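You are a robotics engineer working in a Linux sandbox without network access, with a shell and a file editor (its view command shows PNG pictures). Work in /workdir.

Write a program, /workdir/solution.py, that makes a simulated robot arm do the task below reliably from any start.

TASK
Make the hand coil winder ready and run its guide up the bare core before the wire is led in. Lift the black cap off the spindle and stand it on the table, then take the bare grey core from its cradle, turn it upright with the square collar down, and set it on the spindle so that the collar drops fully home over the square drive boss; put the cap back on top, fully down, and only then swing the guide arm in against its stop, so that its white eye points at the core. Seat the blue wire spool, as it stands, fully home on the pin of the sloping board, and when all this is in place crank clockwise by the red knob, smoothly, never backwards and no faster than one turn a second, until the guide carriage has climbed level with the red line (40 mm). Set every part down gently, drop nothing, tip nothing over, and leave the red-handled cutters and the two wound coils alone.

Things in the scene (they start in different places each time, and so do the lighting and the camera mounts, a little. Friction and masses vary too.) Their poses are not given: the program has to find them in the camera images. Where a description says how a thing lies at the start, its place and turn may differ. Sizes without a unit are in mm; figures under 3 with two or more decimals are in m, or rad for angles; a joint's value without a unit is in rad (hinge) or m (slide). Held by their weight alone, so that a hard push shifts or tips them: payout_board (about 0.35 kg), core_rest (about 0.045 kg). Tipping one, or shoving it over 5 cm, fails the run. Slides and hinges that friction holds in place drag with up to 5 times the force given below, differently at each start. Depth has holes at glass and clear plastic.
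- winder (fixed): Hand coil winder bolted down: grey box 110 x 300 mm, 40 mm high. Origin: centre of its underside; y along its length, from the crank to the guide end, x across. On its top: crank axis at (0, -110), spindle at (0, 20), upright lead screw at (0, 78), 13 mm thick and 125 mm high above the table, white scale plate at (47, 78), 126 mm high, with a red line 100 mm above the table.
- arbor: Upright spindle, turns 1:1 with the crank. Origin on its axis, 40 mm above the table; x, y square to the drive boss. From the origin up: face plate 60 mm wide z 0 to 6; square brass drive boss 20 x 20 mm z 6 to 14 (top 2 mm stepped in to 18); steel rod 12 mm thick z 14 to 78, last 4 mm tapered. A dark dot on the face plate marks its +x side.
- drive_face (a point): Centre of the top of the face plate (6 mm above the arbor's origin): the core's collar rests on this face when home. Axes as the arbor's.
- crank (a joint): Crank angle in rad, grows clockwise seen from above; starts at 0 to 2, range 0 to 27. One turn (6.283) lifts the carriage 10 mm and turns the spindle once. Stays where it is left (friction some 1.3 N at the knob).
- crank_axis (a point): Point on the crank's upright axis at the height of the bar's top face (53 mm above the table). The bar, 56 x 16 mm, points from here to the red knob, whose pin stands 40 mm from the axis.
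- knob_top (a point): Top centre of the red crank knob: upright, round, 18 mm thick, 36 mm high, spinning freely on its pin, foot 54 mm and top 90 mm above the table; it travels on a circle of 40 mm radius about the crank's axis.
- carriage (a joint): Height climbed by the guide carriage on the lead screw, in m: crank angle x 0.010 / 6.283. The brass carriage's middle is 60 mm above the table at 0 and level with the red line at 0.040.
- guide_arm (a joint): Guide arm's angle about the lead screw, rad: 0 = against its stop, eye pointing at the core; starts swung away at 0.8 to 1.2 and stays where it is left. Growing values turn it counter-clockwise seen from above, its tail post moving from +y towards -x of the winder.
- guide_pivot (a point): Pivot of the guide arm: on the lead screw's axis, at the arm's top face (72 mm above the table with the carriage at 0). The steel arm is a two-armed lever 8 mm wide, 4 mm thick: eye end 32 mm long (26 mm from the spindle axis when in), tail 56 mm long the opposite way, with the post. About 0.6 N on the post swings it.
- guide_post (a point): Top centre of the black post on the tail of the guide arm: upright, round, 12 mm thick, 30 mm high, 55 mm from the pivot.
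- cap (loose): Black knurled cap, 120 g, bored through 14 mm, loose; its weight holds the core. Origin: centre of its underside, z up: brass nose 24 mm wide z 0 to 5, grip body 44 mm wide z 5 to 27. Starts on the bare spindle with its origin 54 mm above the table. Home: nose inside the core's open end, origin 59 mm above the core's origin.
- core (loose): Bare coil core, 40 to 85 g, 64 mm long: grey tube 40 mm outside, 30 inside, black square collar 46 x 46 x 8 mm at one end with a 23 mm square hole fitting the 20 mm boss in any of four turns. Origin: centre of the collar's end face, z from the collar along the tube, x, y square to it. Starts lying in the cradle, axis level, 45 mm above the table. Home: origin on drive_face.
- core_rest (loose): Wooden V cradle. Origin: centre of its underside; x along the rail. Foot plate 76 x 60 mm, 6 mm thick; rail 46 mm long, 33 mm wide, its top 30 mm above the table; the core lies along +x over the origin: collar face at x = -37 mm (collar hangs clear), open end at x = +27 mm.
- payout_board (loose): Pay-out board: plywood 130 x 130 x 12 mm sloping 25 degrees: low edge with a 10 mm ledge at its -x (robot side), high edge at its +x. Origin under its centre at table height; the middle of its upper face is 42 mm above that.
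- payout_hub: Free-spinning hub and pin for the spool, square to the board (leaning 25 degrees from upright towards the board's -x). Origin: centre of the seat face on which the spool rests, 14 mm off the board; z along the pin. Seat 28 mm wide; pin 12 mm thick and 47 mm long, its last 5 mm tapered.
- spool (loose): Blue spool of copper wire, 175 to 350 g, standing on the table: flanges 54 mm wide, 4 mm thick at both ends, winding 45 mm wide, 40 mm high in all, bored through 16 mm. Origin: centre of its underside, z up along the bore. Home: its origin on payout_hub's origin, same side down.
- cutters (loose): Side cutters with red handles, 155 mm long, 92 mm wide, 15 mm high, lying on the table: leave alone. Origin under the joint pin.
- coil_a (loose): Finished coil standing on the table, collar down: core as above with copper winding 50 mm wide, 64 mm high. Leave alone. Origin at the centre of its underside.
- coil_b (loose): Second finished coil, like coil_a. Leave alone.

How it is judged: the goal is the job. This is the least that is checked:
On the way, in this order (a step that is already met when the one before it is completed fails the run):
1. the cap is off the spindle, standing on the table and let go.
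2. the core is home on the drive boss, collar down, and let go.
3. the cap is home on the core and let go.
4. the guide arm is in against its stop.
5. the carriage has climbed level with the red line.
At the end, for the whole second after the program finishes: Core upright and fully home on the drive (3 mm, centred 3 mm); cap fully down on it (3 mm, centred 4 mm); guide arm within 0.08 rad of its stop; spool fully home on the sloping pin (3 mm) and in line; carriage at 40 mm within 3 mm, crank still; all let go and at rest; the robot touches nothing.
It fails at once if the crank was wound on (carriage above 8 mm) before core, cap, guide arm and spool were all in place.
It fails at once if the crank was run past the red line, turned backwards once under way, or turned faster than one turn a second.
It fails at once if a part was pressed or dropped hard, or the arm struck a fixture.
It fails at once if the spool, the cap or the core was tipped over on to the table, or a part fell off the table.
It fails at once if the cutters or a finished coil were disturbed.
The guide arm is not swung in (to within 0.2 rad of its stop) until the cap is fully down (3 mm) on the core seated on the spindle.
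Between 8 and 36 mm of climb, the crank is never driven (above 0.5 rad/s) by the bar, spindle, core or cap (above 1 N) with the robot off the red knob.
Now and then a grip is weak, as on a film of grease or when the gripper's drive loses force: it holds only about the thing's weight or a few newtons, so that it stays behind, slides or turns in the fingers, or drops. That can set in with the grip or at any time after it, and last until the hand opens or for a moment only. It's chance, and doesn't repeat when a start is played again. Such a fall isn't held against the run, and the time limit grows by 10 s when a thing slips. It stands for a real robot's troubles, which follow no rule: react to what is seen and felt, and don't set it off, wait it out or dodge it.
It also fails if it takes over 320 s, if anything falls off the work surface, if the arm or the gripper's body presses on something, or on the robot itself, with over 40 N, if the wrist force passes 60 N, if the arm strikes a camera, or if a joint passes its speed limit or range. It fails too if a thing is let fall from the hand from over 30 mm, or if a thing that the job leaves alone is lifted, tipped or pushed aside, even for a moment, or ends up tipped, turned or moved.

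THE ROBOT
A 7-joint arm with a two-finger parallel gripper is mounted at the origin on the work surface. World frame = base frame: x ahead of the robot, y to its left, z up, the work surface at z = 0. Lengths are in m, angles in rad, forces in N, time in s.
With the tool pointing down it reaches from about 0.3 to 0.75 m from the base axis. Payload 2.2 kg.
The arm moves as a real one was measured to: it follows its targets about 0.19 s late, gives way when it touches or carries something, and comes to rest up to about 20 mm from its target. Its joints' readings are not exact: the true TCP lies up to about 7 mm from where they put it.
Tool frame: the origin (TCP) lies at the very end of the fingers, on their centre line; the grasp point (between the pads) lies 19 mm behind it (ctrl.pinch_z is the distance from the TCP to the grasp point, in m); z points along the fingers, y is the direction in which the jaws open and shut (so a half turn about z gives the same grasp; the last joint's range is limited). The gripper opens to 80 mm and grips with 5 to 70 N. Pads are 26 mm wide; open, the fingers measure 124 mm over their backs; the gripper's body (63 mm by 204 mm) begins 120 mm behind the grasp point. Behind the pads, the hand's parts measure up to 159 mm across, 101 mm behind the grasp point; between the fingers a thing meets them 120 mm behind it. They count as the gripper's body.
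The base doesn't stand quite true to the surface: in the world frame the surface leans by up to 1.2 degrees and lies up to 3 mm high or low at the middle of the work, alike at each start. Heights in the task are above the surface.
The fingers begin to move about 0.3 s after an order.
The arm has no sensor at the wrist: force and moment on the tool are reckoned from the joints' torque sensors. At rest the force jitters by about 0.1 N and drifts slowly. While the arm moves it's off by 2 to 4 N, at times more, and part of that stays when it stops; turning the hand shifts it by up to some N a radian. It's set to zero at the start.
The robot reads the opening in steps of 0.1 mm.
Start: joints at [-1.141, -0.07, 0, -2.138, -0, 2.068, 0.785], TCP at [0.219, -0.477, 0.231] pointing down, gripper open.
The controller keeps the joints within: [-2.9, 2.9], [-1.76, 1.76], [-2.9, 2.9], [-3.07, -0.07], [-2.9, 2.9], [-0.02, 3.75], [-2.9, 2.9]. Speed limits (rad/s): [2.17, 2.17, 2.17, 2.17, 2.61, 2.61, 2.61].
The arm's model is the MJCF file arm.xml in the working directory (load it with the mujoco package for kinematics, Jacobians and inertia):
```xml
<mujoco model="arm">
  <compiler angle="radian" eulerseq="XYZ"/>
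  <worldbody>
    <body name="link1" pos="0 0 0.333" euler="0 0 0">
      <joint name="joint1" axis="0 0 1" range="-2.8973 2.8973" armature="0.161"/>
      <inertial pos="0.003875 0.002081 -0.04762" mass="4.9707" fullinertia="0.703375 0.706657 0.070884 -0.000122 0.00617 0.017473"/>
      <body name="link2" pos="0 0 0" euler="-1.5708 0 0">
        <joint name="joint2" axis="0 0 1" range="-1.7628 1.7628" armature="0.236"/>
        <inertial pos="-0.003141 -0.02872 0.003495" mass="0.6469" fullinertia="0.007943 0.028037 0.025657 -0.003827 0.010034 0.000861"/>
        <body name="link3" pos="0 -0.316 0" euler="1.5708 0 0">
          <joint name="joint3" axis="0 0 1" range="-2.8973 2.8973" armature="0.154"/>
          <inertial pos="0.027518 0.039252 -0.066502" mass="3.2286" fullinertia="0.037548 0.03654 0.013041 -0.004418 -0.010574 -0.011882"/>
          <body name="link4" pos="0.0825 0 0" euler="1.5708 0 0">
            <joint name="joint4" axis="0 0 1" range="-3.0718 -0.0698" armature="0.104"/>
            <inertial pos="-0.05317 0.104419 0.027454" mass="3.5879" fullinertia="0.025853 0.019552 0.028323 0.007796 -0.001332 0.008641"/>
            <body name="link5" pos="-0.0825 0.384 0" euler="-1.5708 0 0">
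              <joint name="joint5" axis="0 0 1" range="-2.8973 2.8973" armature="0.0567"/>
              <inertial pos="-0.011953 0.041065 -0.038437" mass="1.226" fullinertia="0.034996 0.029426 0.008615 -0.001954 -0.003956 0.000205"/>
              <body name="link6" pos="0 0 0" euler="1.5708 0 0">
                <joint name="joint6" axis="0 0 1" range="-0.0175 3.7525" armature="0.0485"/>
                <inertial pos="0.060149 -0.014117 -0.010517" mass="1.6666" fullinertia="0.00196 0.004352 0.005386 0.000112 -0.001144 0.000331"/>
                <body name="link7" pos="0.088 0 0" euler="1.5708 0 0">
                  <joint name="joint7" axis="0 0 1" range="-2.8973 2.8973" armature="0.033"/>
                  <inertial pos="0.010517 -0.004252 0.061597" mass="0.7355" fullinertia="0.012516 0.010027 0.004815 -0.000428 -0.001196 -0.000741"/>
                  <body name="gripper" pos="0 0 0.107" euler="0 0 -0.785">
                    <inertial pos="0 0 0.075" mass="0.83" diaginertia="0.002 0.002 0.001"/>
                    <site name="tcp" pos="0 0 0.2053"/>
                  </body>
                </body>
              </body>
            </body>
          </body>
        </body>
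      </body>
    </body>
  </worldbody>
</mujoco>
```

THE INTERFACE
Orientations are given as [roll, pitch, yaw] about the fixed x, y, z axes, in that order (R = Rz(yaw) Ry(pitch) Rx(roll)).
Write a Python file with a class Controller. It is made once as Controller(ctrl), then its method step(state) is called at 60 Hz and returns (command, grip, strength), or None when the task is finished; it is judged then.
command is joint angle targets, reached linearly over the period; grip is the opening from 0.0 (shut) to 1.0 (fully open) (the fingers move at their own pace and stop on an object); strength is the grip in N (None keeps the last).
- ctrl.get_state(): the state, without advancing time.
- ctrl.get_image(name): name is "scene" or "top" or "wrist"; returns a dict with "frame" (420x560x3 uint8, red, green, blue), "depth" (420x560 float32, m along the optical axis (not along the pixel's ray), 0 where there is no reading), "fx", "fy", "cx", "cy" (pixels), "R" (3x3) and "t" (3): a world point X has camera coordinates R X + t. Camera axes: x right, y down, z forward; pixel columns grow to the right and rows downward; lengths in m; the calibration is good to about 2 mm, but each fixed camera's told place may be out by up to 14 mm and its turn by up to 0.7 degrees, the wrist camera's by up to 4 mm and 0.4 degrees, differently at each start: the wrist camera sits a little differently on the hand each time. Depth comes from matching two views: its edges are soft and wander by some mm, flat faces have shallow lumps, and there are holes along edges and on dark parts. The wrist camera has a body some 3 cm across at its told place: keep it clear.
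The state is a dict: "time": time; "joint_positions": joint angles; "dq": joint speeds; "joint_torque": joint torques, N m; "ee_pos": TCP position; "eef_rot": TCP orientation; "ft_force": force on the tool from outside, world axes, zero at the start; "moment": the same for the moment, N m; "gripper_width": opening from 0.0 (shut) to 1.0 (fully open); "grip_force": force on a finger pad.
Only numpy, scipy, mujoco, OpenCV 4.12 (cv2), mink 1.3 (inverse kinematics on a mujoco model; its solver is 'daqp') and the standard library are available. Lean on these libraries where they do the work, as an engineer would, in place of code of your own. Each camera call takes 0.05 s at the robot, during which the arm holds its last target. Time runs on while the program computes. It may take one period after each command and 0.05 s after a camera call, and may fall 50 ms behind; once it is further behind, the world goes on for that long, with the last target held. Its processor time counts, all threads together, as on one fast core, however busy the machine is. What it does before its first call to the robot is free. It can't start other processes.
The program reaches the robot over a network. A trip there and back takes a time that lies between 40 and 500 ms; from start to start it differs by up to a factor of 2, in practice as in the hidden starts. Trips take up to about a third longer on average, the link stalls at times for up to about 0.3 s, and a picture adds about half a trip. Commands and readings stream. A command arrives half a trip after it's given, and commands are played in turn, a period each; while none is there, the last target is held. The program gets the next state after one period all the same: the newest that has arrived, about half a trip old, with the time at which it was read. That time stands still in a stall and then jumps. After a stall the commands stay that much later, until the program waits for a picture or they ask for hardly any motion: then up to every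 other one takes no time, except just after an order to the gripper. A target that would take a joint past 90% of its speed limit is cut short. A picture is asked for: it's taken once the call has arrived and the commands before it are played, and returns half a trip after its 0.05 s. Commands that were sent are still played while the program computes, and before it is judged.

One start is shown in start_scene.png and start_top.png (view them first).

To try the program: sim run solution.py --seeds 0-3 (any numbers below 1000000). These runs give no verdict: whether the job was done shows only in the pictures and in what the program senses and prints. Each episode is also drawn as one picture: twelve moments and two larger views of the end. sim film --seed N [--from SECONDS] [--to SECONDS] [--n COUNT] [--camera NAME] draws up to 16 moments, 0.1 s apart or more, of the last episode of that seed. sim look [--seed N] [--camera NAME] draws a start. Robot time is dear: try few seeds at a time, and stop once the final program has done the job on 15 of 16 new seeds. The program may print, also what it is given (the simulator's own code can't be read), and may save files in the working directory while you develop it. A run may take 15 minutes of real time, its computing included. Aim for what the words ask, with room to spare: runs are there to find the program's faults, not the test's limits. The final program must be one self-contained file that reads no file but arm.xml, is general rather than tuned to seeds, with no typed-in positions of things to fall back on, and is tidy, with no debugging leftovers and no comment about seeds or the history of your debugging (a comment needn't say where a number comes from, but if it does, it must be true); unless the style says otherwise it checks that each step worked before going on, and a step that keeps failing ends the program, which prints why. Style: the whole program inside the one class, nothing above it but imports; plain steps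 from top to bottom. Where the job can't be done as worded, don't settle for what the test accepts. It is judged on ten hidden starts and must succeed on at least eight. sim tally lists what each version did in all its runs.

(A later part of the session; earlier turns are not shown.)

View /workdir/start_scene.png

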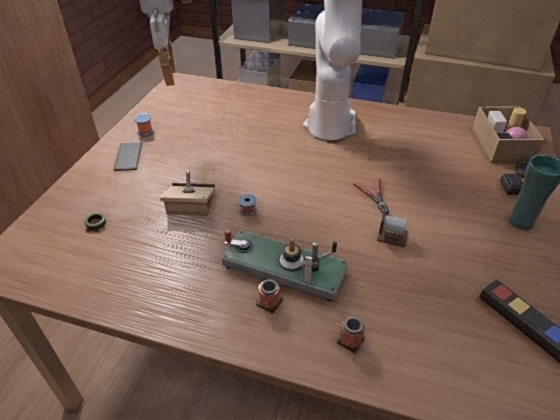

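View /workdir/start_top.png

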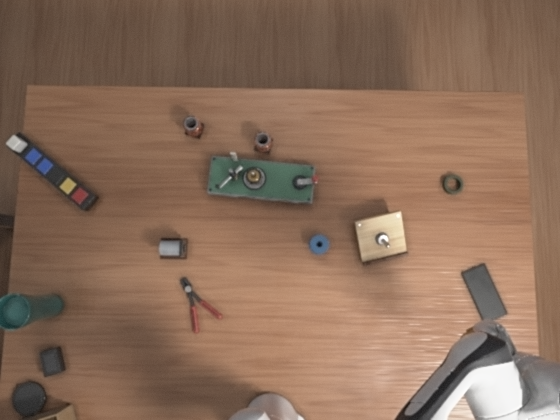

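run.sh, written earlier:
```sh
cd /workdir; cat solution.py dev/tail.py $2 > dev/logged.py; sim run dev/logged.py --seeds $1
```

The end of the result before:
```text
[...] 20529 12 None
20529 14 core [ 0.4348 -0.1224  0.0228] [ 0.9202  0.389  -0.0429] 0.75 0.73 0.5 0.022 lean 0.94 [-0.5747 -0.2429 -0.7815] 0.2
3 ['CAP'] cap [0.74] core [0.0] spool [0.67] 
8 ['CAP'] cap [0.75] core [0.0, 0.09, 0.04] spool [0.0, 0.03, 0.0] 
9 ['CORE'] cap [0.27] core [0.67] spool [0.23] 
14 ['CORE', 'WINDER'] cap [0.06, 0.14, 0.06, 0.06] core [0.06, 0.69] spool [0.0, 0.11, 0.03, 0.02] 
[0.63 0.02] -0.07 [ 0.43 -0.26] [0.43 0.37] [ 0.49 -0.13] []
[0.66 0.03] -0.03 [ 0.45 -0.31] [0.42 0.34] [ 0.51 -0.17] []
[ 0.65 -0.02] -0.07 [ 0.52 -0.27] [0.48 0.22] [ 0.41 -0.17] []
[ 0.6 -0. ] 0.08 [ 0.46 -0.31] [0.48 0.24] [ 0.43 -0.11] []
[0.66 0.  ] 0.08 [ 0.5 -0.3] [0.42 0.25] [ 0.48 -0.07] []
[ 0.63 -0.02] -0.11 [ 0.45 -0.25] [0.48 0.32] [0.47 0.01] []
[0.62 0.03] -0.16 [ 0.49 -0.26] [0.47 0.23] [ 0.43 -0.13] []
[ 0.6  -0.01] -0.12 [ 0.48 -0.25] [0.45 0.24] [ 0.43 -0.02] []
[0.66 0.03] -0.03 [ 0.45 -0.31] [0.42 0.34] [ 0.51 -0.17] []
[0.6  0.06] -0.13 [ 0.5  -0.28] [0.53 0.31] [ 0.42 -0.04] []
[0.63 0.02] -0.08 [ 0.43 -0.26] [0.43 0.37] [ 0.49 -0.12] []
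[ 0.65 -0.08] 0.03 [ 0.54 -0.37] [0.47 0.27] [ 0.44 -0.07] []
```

```bash
cd /workdir && md5sum solution.py && sim run solution.py --seeds 100-103
```

```text
3b93d74091954ea23dafbcb118f0b270  solution.py
seed 100: ran (175.5 s, 8.22 s of it while the program computed)
  peaks (forces smoothed over 0.04 s; joint_speed as a share of its limit): {'wrist_N': 7.32, 'joint_speed': 0.61}
  printed:
      4.7 s  done: survey the table
     27.4 s  done: stand the cap on the table
     60.4 s  done: set the core on the spindle
     87.7 s  done: put the cap back
    108.6 s  done: swing the guide arm in
    142.3 s  done: seat the spool
    173.9 s  done: crank up to the red line
seed 101: ran (172.7 s, 8.24 s of it while the program computed)
  peaks (forces smoothed over 0.04 s; joint_speed as a share of its limit): {'wrist_N': 5.68, 'joint_speed': 0.61}
  printed:
      4.0 s  done: survey the table
     26.1 s  done: stand the cap on the table
     37.3 s  weak grip on the core: gripping again
     61.0 s  done: set the core on the spindle
     71.1 s  weak grip on the cap: gripping again
     90.1 s  done: put the cap back
    110.8 s  done: swing the guide arm in
    142.2 s  done: seat the spool
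    171.2 s  done: crank up to the red line
seed 102: ran (170.74 s, 8.22 s of it while the program computed)
  peaks (forces smoothed over 0.04 s; joint_speed as a share of its limit): {'wrist_N': 5.03, 'joint_speed': 0.55}
  printed:
      4.4 s  done: survey the table
     27.4 s  done: stand the cap on the table
     61.0 s  done: set the core on the spindle
     87.5 s  done: put the cap back
    108.2 s  done: swing the guide arm in
    140.3 s  done: seat the spool
    169.2 s  done: crank up to the red line
seed 103: ran (183.22 s, 8.71 s of it while the program computed)
  peaks (forces smoothed over 0.04 s; joint_speed as a share of its limit): {'wrist_N': 7.06, 'joint_speed': 0.62}
  printed:
      4.1 s  done: survey the table
     25.6 s  done: stand the cap on the table
     61.5 s  done: set the core on the spindle
     73.1 s  setback: the cap slipped from the fingers
     99.8 s  done: put the cap back
    119.3 s  done: swing the guide arm in
    150.7 s  done: seat the spool
    181.7 s  done: crank up to the red line
seed 100 drawn, picture: /workdir/pics/film_31_100.png
seed 101 drawn, picture: /workdir/pics/film_31_101.png
seed 102 drawn, picture: /workdir/pics/film_31_102.png
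seed 103 drawn, picture: /workdir/pics/film_31_103.png
4 run
```

View /workdir/pics/film_31_100.png

View /workdir/pics/film_31_103.png

```bash
cd /workdir && sim tally | tail -3; sim film --seed 103 --from 69 --to 78 --n 16
```

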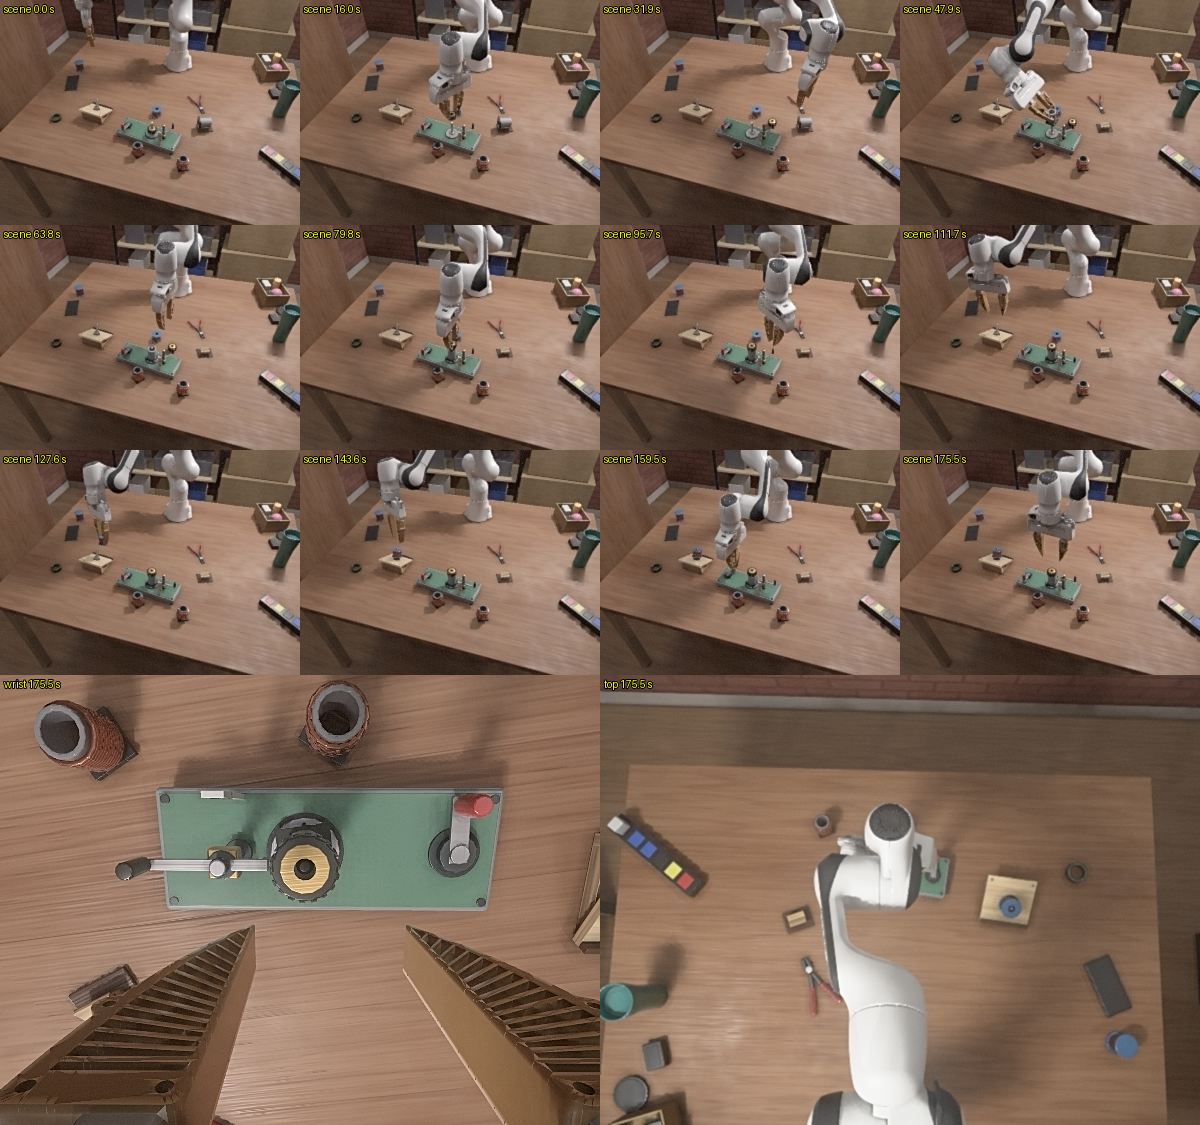

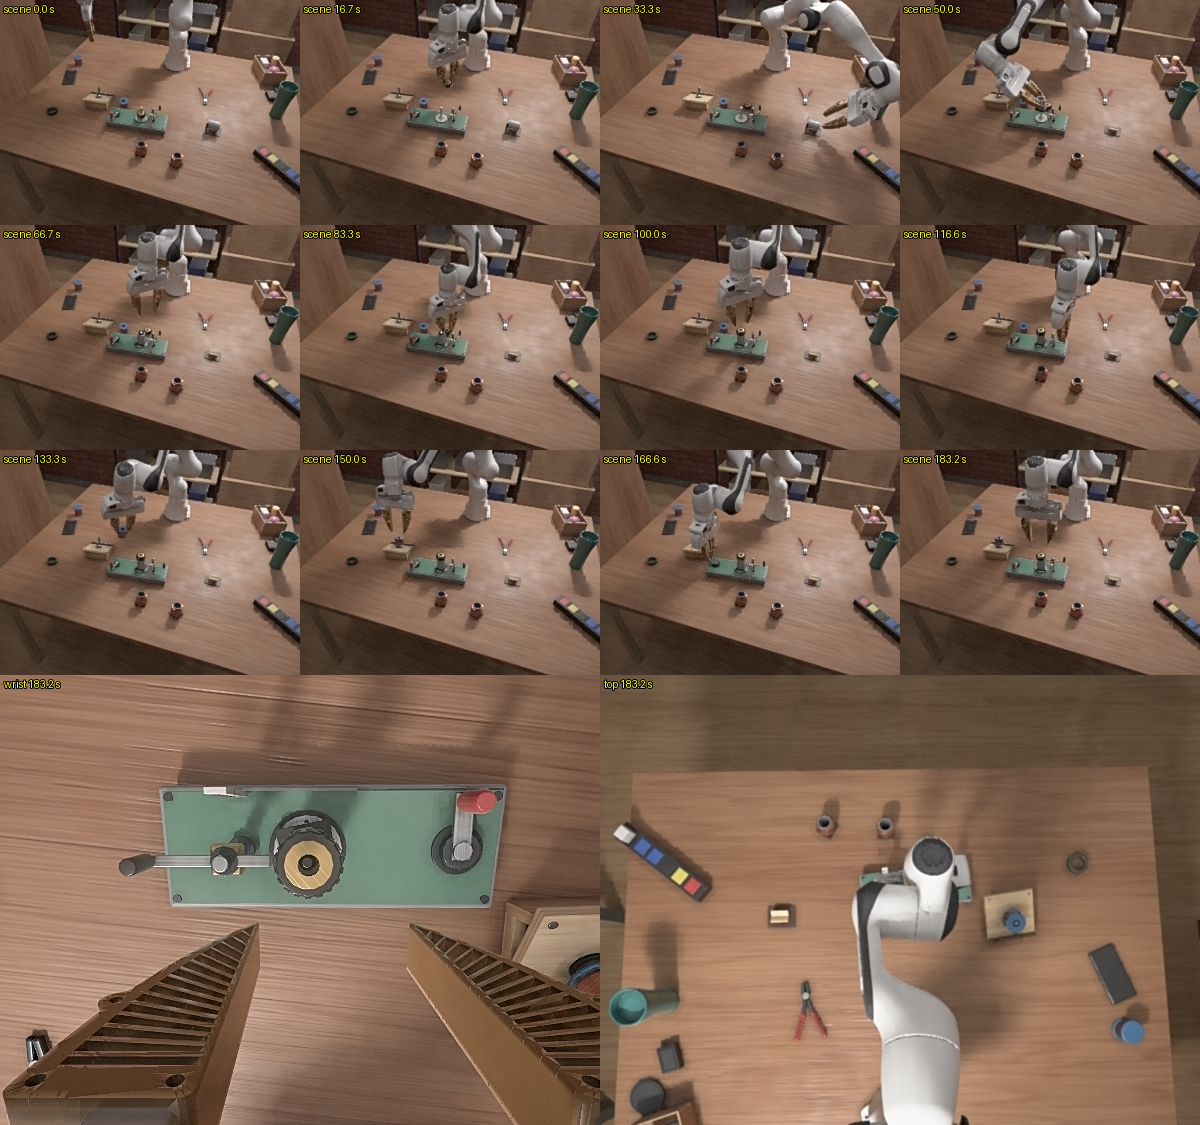

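```text
version 9, dev/logged.py: 3 runs, on seeds 2,4-5; peak wrist force 18 N, highest fall 116 mm, largest shift of a thing to be left alone 0 mm
version 10, dev/logged.py: 2 runs, on seeds 3,6; peak wrist force 7 N, highest fall 76 mm, largest shift of a thing to be left alone 0 mm
version 11, solution.py as it stands: 4 runs, on seeds 100-103; peak wrist force 7 N, highest fall 0 mm, largest shift of a thing to be left alone 0 mm
picture: /workdir/pics/part_4_103.png
```

View /workdir/pics/part_4_103.png

View /workdir/pics/film_31_101.png

View /workdir/pics/film_31_102.png

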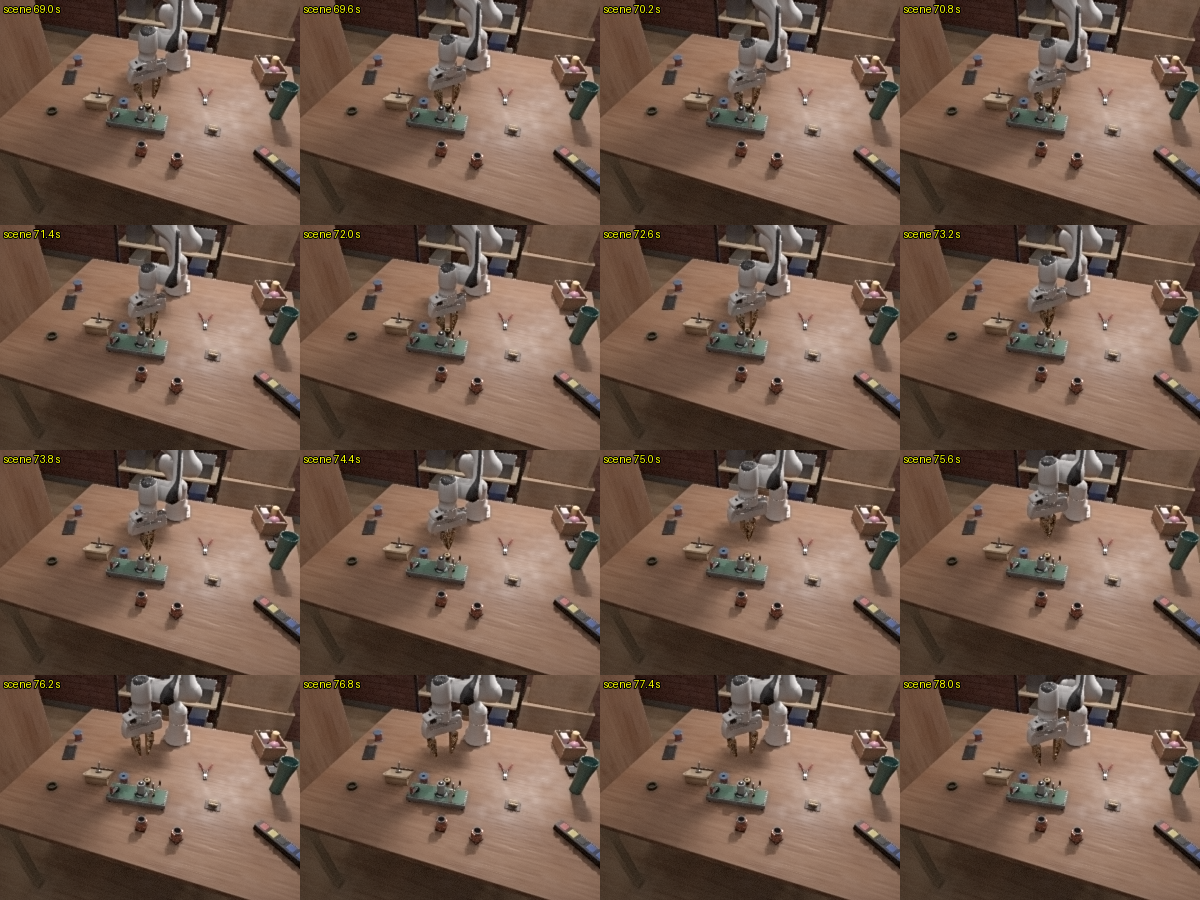

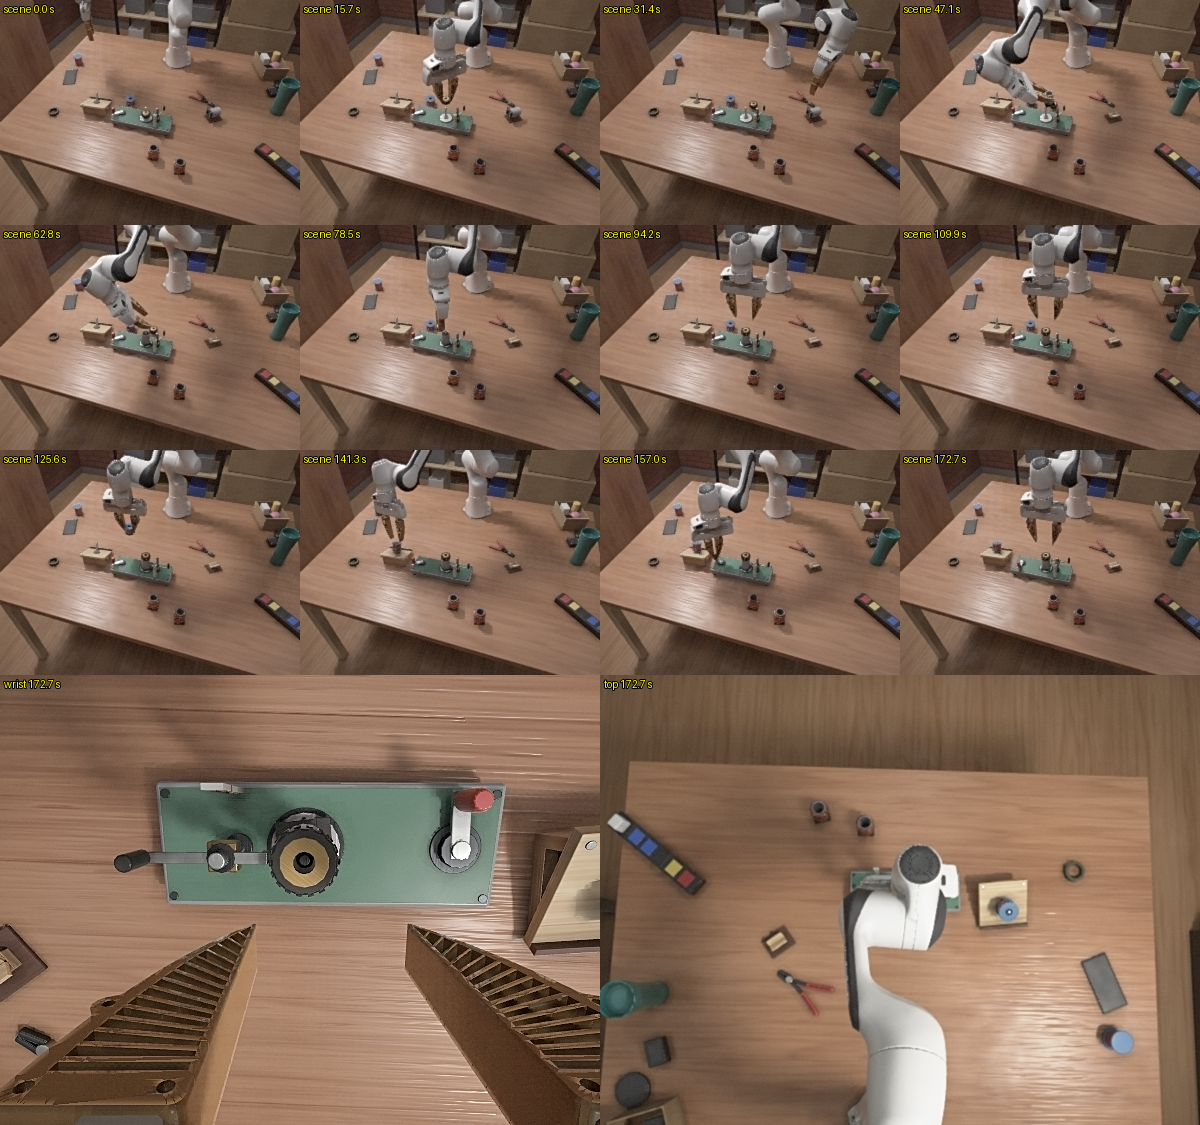

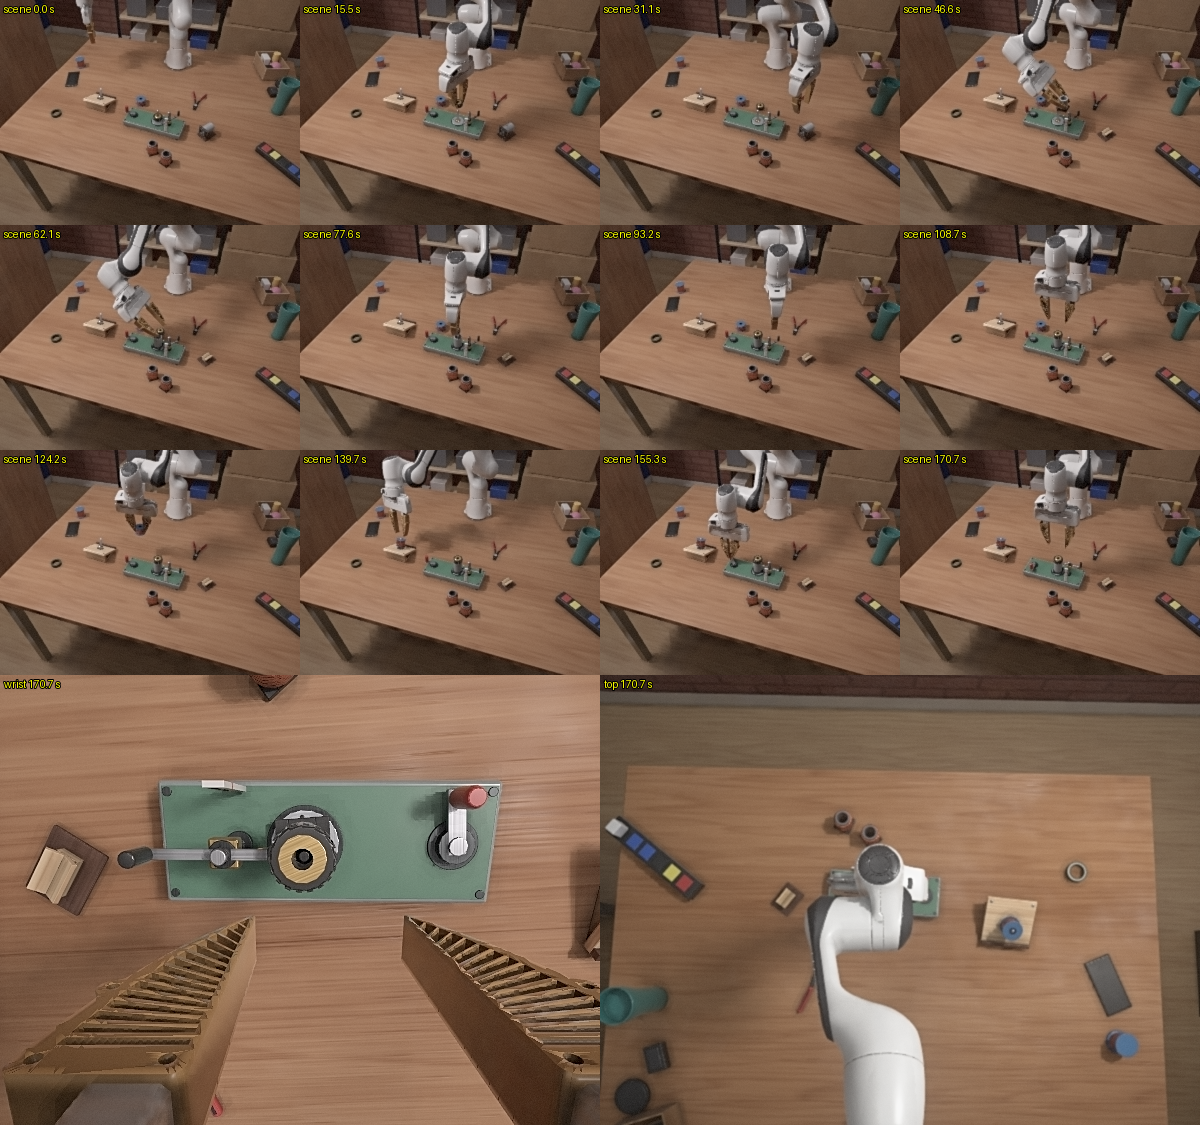

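```bash
cd /workdir && sim run solution.py --seeds 104-107; sim tally | tail -1
```

```text
seed 104: ran (173.25 s, 8.51 s of it while the program computed)
  peaks (forces smoothed over 0.04 s; joint_speed as a share of its limit): {'wrist_N': 5.42, 'joint_speed': 0.64}
  printed:
      4.6 s  done: survey the table
     27.3 s  done: stand the cap on the table
     59.8 s  done: set the core on the spindle
     87.6 s  done: put the cap back
    109.6 s  done: swing the guide arm in
    142.8 s  done: seat the spool
    171.7 s  done: crank up to the red line
seed 105: ran (129.41 s, 7.56 s of it while the program computed)
  peaks (forces smoothed over 0.04 s; joint_speed as a share of its limit): {'wrist_N': 9.35, 'joint_speed': 0.56}
  printed:
      4.3 s  done: survey the table
     26.6 s  done: stand the cap on the table
     64.3 s  setback: the core is caught on the way down
     83.9 s  setback: the core is caught on the way down
    123.1 s  setback: the core was not recognised in the hand
    125.0 s  setback: the core was not recognised in the hand
    126.3 s  setback: the core was not recognised in the hand
    127.7 s  setback: the core was not recognised in the hand
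    Stopped at 128 s: could not set the core on the spindle in 6 tries
seed 106: ran (171.01 s, 8.38 s of it while the program computed)
  peaks (forces smoothed over 0.04 s; joint_speed as a share of its limit): {'wrist_N': 5.5, 'joint_speed': 0.65}
  printed:
      4.5 s  done: survey the table
     27.9 s  done: stand the cap on the table
     61.3 s  done: set the core on the spindle
     88.2 s  done: put the cap back
    108.3 s  done: swing the guide arm in
    141.0 s  done: seat the spool
    169.5 s  done: crank up to the red line
seed 107: ran (167.47 s, 7.15 s of it while the program computed)
  peaks (forces smoothed over 0.04 s; joint_speed as a share of its limit): {'wrist_N': 5.17, 'joint_speed': 0.56}
  printed:
      4.6 s  done: survey the table
     26.4 s  done: stand the cap on the table
     59.4 s  done: set the core on the spindle
     86.5 s  done: put the cap back
    105.8 s  done: swing the guide arm in
    137.9 s  done: seat the spool
    165.9 s  done: crank up to the red line
seed 104 drawn, picture: /workdir/pics/film_35_104.png
seed 105 drawn, picture: /workdir/pics/film_35_105.png
seed 106 drawn, picture: /workdir/pics/film_35_106.png
seed 107 drawn, picture: /workdir/pics/film_35_107.png
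4 run
version 11, solution.py as it stands: 8 runs, on seeds 100-107; peak wrist force 9 N, highest fall 0 mm, largest shift of a thing to be left alone 0 mm
```

View /workdir/pics/film_35_105.png

```bash
cd /workdir && sim film --seed 105 --from 34 --to 66 --n 16 --camera wrist; sh dev/run.sh 105
```

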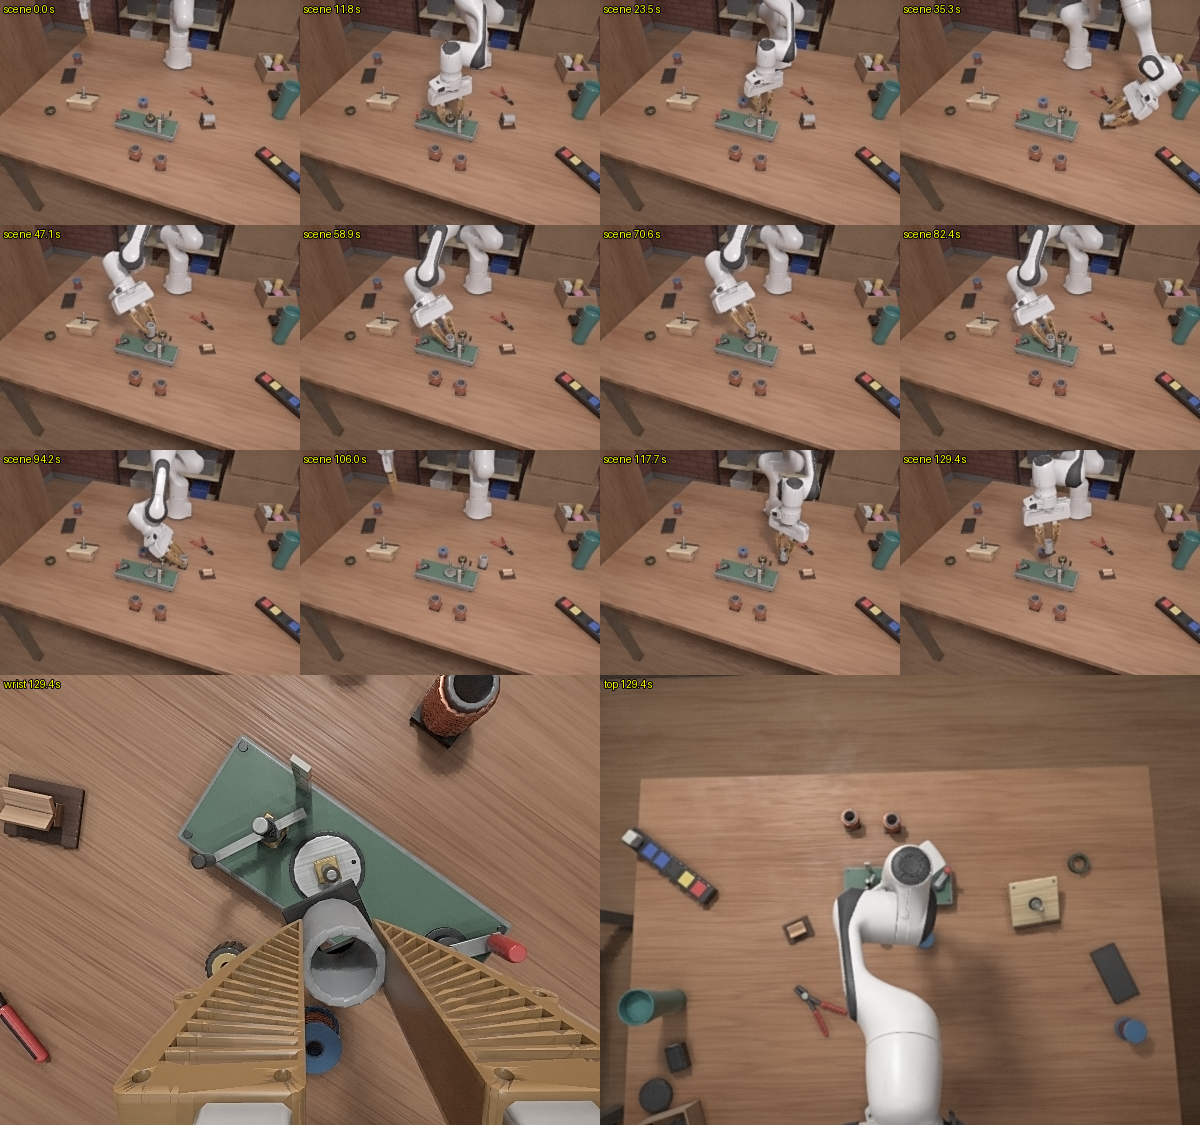

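```text
picture: /workdir/pics/part_5_105.png
seed 105: ran (174.9 s, 8.53 s of it while the program computed)
  peaks (forces smoothed over 0.04 s; joint_speed as a share of its limit): {'wrist_N': 7.36, 'joint_speed': 0.56}
  printed:
      4.2 s  done: survey the table
     26.4 s  done: stand the cap on the table
     63.3 s  done: set the core on the spindle
    /workdir/dev/runs/41126.pkl
     90.9 s  done: put the cap back
    110.8 s  done: swing the guide arm in
    143.5 s  done: seat the spool
    173.1 s  done: crank up to the red line
seed 105 drawn, picture: /workdir/pics/film_36_105.png
1 run
```

View /workdir/pics/part_5_105.png

```bash
cd /workdir && python dev/v.py 41126 tfps 26 64; python dev/sum.py 41126; python dev/v.py 41126 p 45 63
```

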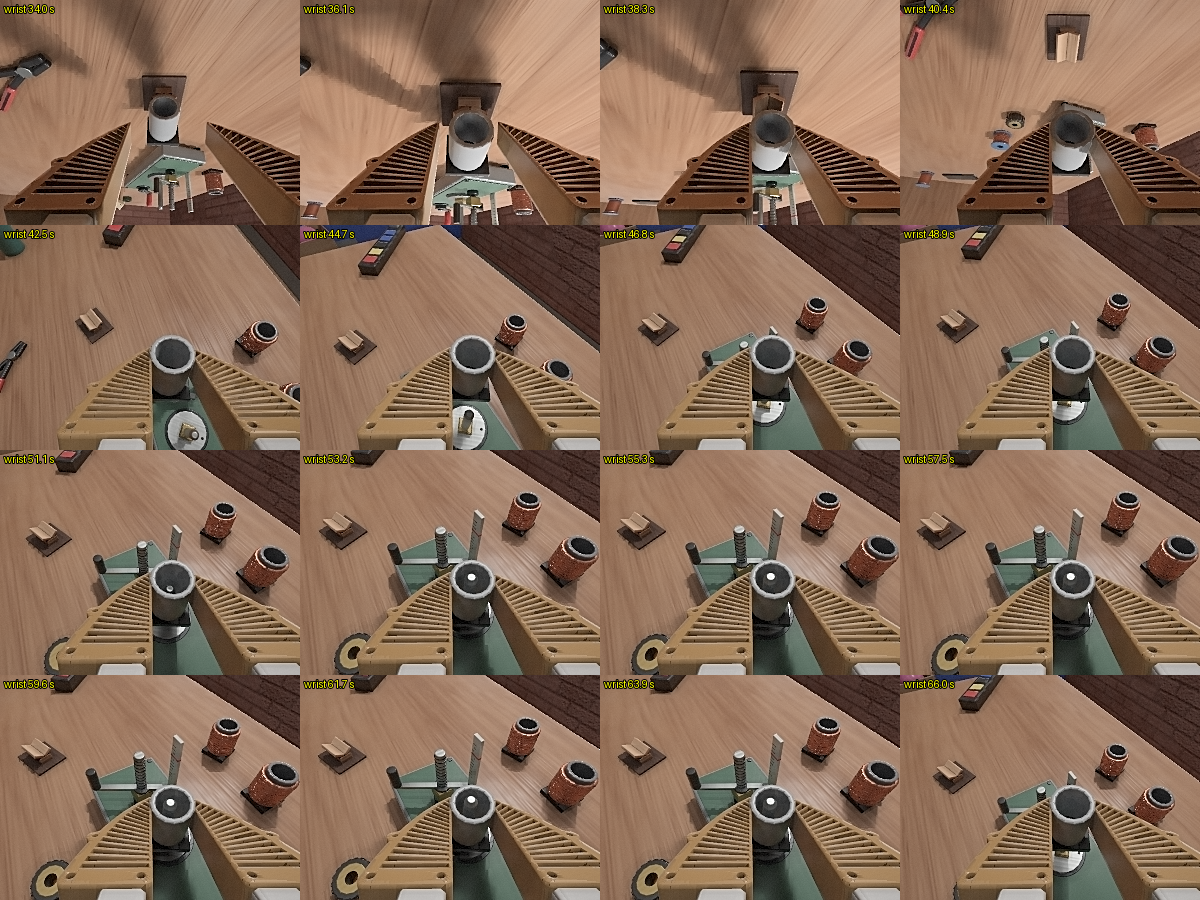

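```text
 8  26.4 CAP    transfer   sc 0.75 [475.7  36.2  -1. ] [-0.025  0.009  1.   ] yaw 0.057 
 9  30.1 CORE   recognise  sc 0.82 [509.  244.4  41. ] [-0.382  0.924 -0.02 ] yaw -2.750 
10  33.2 CORE   pick       sc 0.82 [506.4 246.9  38.3] [-0.391  0.92  -0.01 ] yaw -2.739 
11  40.2 CORE   fit_hold   sc 0.68 [504.5 247.1 169.6] [-0.399  0.917 -0.012] yaw -2.730 ('hand', array([-30.5,   0.2,   8.4]), array([ 0.754, -0.009, -0.657]))
12  44.2 CORE   fit_hold   sc 0.75 [618.1  38.8 137.4] [-0.028  0.02   0.999] yaw 2.603 ('hand', array([-30.8,   0.1,   8.5]), array([ 0.754, -0.008, -0.657]))
12  44.2 WINDER fit_winder sc 0.66 [605.6 -13.   -0.1] [-0.012  0.028  1.   ] yaw -0.020 
12  44.2 ARBOR  fit_arbor  sc 0.65 [605.7   8.4  45.4] [-0.012  0.028  1.   ] yaw -0.548 
13  60.4 CORE   fit_hold   sc 0.69 [606.    8.7  43.8] [-0.008  0.031  0.999] yaw 2.605 ('hand', array([-31. ,   0.1,   8.2]), array([ 0.757, -0.006, -0.654]))
14  63.3 CORE   transfer   sc 0.74 [605.8   8.4  44.3] [-0.005  0.028  1.   ] yaw 2.608 
14  63.3 WINDER fit_winder sc 0.63 [606.4 -12.7  -0.7] [-0.013  0.03   0.999] yaw -0.009 
26.0 park_cap/transfer/look/rest [473.8  37.1  62.4]
26.1 park_cap/transfer/look [473.7  37.1  62.4]
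26.4 seat_core/transfer/find/travel/rise/glide [473.6  37.2  62.3]
28.0 seat_core/transfer/find/travel [471.   38.7 144.3]
29.3 seat_core/transfer/find/look/rest [479.9 226.1 159. ]
29.8 seat_core/transfer/find/look [479.5 240.5 159.8]
30.1 seat_core/transfer/pick/travel [479.4 240.6 159.8]
31.4 seat_core/transfer/pick/travel/glide [482.  305.7 156.4]
32.4 seat_core/transfer/pick/look/rest [480.1 313.   84.8]
32.9 seat_core/transfer/pick/look [480.3 313.2  78.9]
33.2 seat_core/transfer/pick/approach/glide [480.4 313.2  78.9]
35.2 seat_core/transfer/pick/approach/rest [495.2 273.4  25.5]
35.7 seat_core/transfer/pick/close_on/move_fingers [495.5 272.6  24.5]
36.6 seat_core/transfer/pick/glide [495.6 272.6  24.4]
37.5 seat_core/transfer/pick/rise/glide [496.9 273.8  33.2]
39.4 seat_core/transfer/pick/look/rest [493.2 273.  153.7]
39.9 seat_core/transfer/pick/look [493.2 273.1 155.5]
40.3 seat_core/transfer/place/travel [493.2 273.1 155.6]
42.9 seat_core/transfer/place/travel/glide [623.2  53.5 177.2]
43.4 seat_core/transfer/place/look/rest [623.2  51.9 172.7]
43.9 seat_core/transfer/place/look [624.1  51.5 166.1]
44.3 seat_core/transfer/place/approach/glide [624.5  51.4 166. ]
45.5 seat_core/transfer/place/approach/rest [613.3  25.3 151.3]
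46.1 seat_core/transfer/place/press/glide [611.9  23.7 150.1]
48.1 seat_core/transfer/place/press/rest [610.7  23.3 137.5]
48.7 seat_core/transfer/place/glide [610.7  23.3 137.4]
50.4 seat_core/transfer/place/rest [612.2  21.4  87.7]
50.9 seat_core/transfer/place/press/glide [612.3  21.4  86.6]
52.6 seat_core/transfer/place/press/rest [613.2  21.3  78. ]
53.2 seat_core/transfer/place/press [613.2  21.4  78. ]
56.8 seat_core/transfer/place/press/glide [612.5  21.4  77.7]
57.5 seat_core/transfer/place/press/rest [613.   21.7  72.7]
58.0 seat_core/transfer/place/press/glide [612.8  21.6  73.1]
59.1 seat_core/transfer/place/press/rest [612.8  21.7  72.3]
59.6 seat_core/transfer/place/look/rest [612.8  21.7  72.3]
60.1 seat_core/transfer/place/look [612.8  21.7  72.3]
60.4 seat_core/transfer/place/let_go/move_fingers [612.8  21.7  72.3]
61.5 seat_core/transfer/place/glide [613.2  21.5  71.4]
62.5 seat_core/transfer/look/rest [614.2  23.6 125.6]
63.0 seat_core/transfer/look [613.3  23.4 129.7]
63.3 seat_cap/transfer/find/travel/rise/glide [613.1  23.3 129.9]
== 41126 173
 grips [(13, 'cap', (40.3), (35.0)), (36, 'core', (37.2), (35.0)), (73, 'cap', (40.2), (35.0)), (123, 'spool', (46.7), (55.0)), (154, None, (14.8), (30.0))]
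 cup 174 q margin 0.53 min scores {'CAP': 0.72, 'CORE': 0.68, 'SPOOL': 0.58, 'WINDER': 0.6, 'ARBOR': 0.65, 'CRANK': 0.41, 'GUIDE': 0.72, 'PAYOUT': 0.74, 'PADS': 0.56}
  CORE [-0.1 -0.2 -0.5]  CAP [0.4 0.2 0.1]  guide 1.066 1.0  guide -0.003 0.5  SPOOL [-2.6 -0.3 -0.1]  guide -0.005 0.6  guide -0.001 39.5
  wiggles [56]
  crank end 25.12 back 0.001 vmax 1.94 r [36.7 43.8]
```

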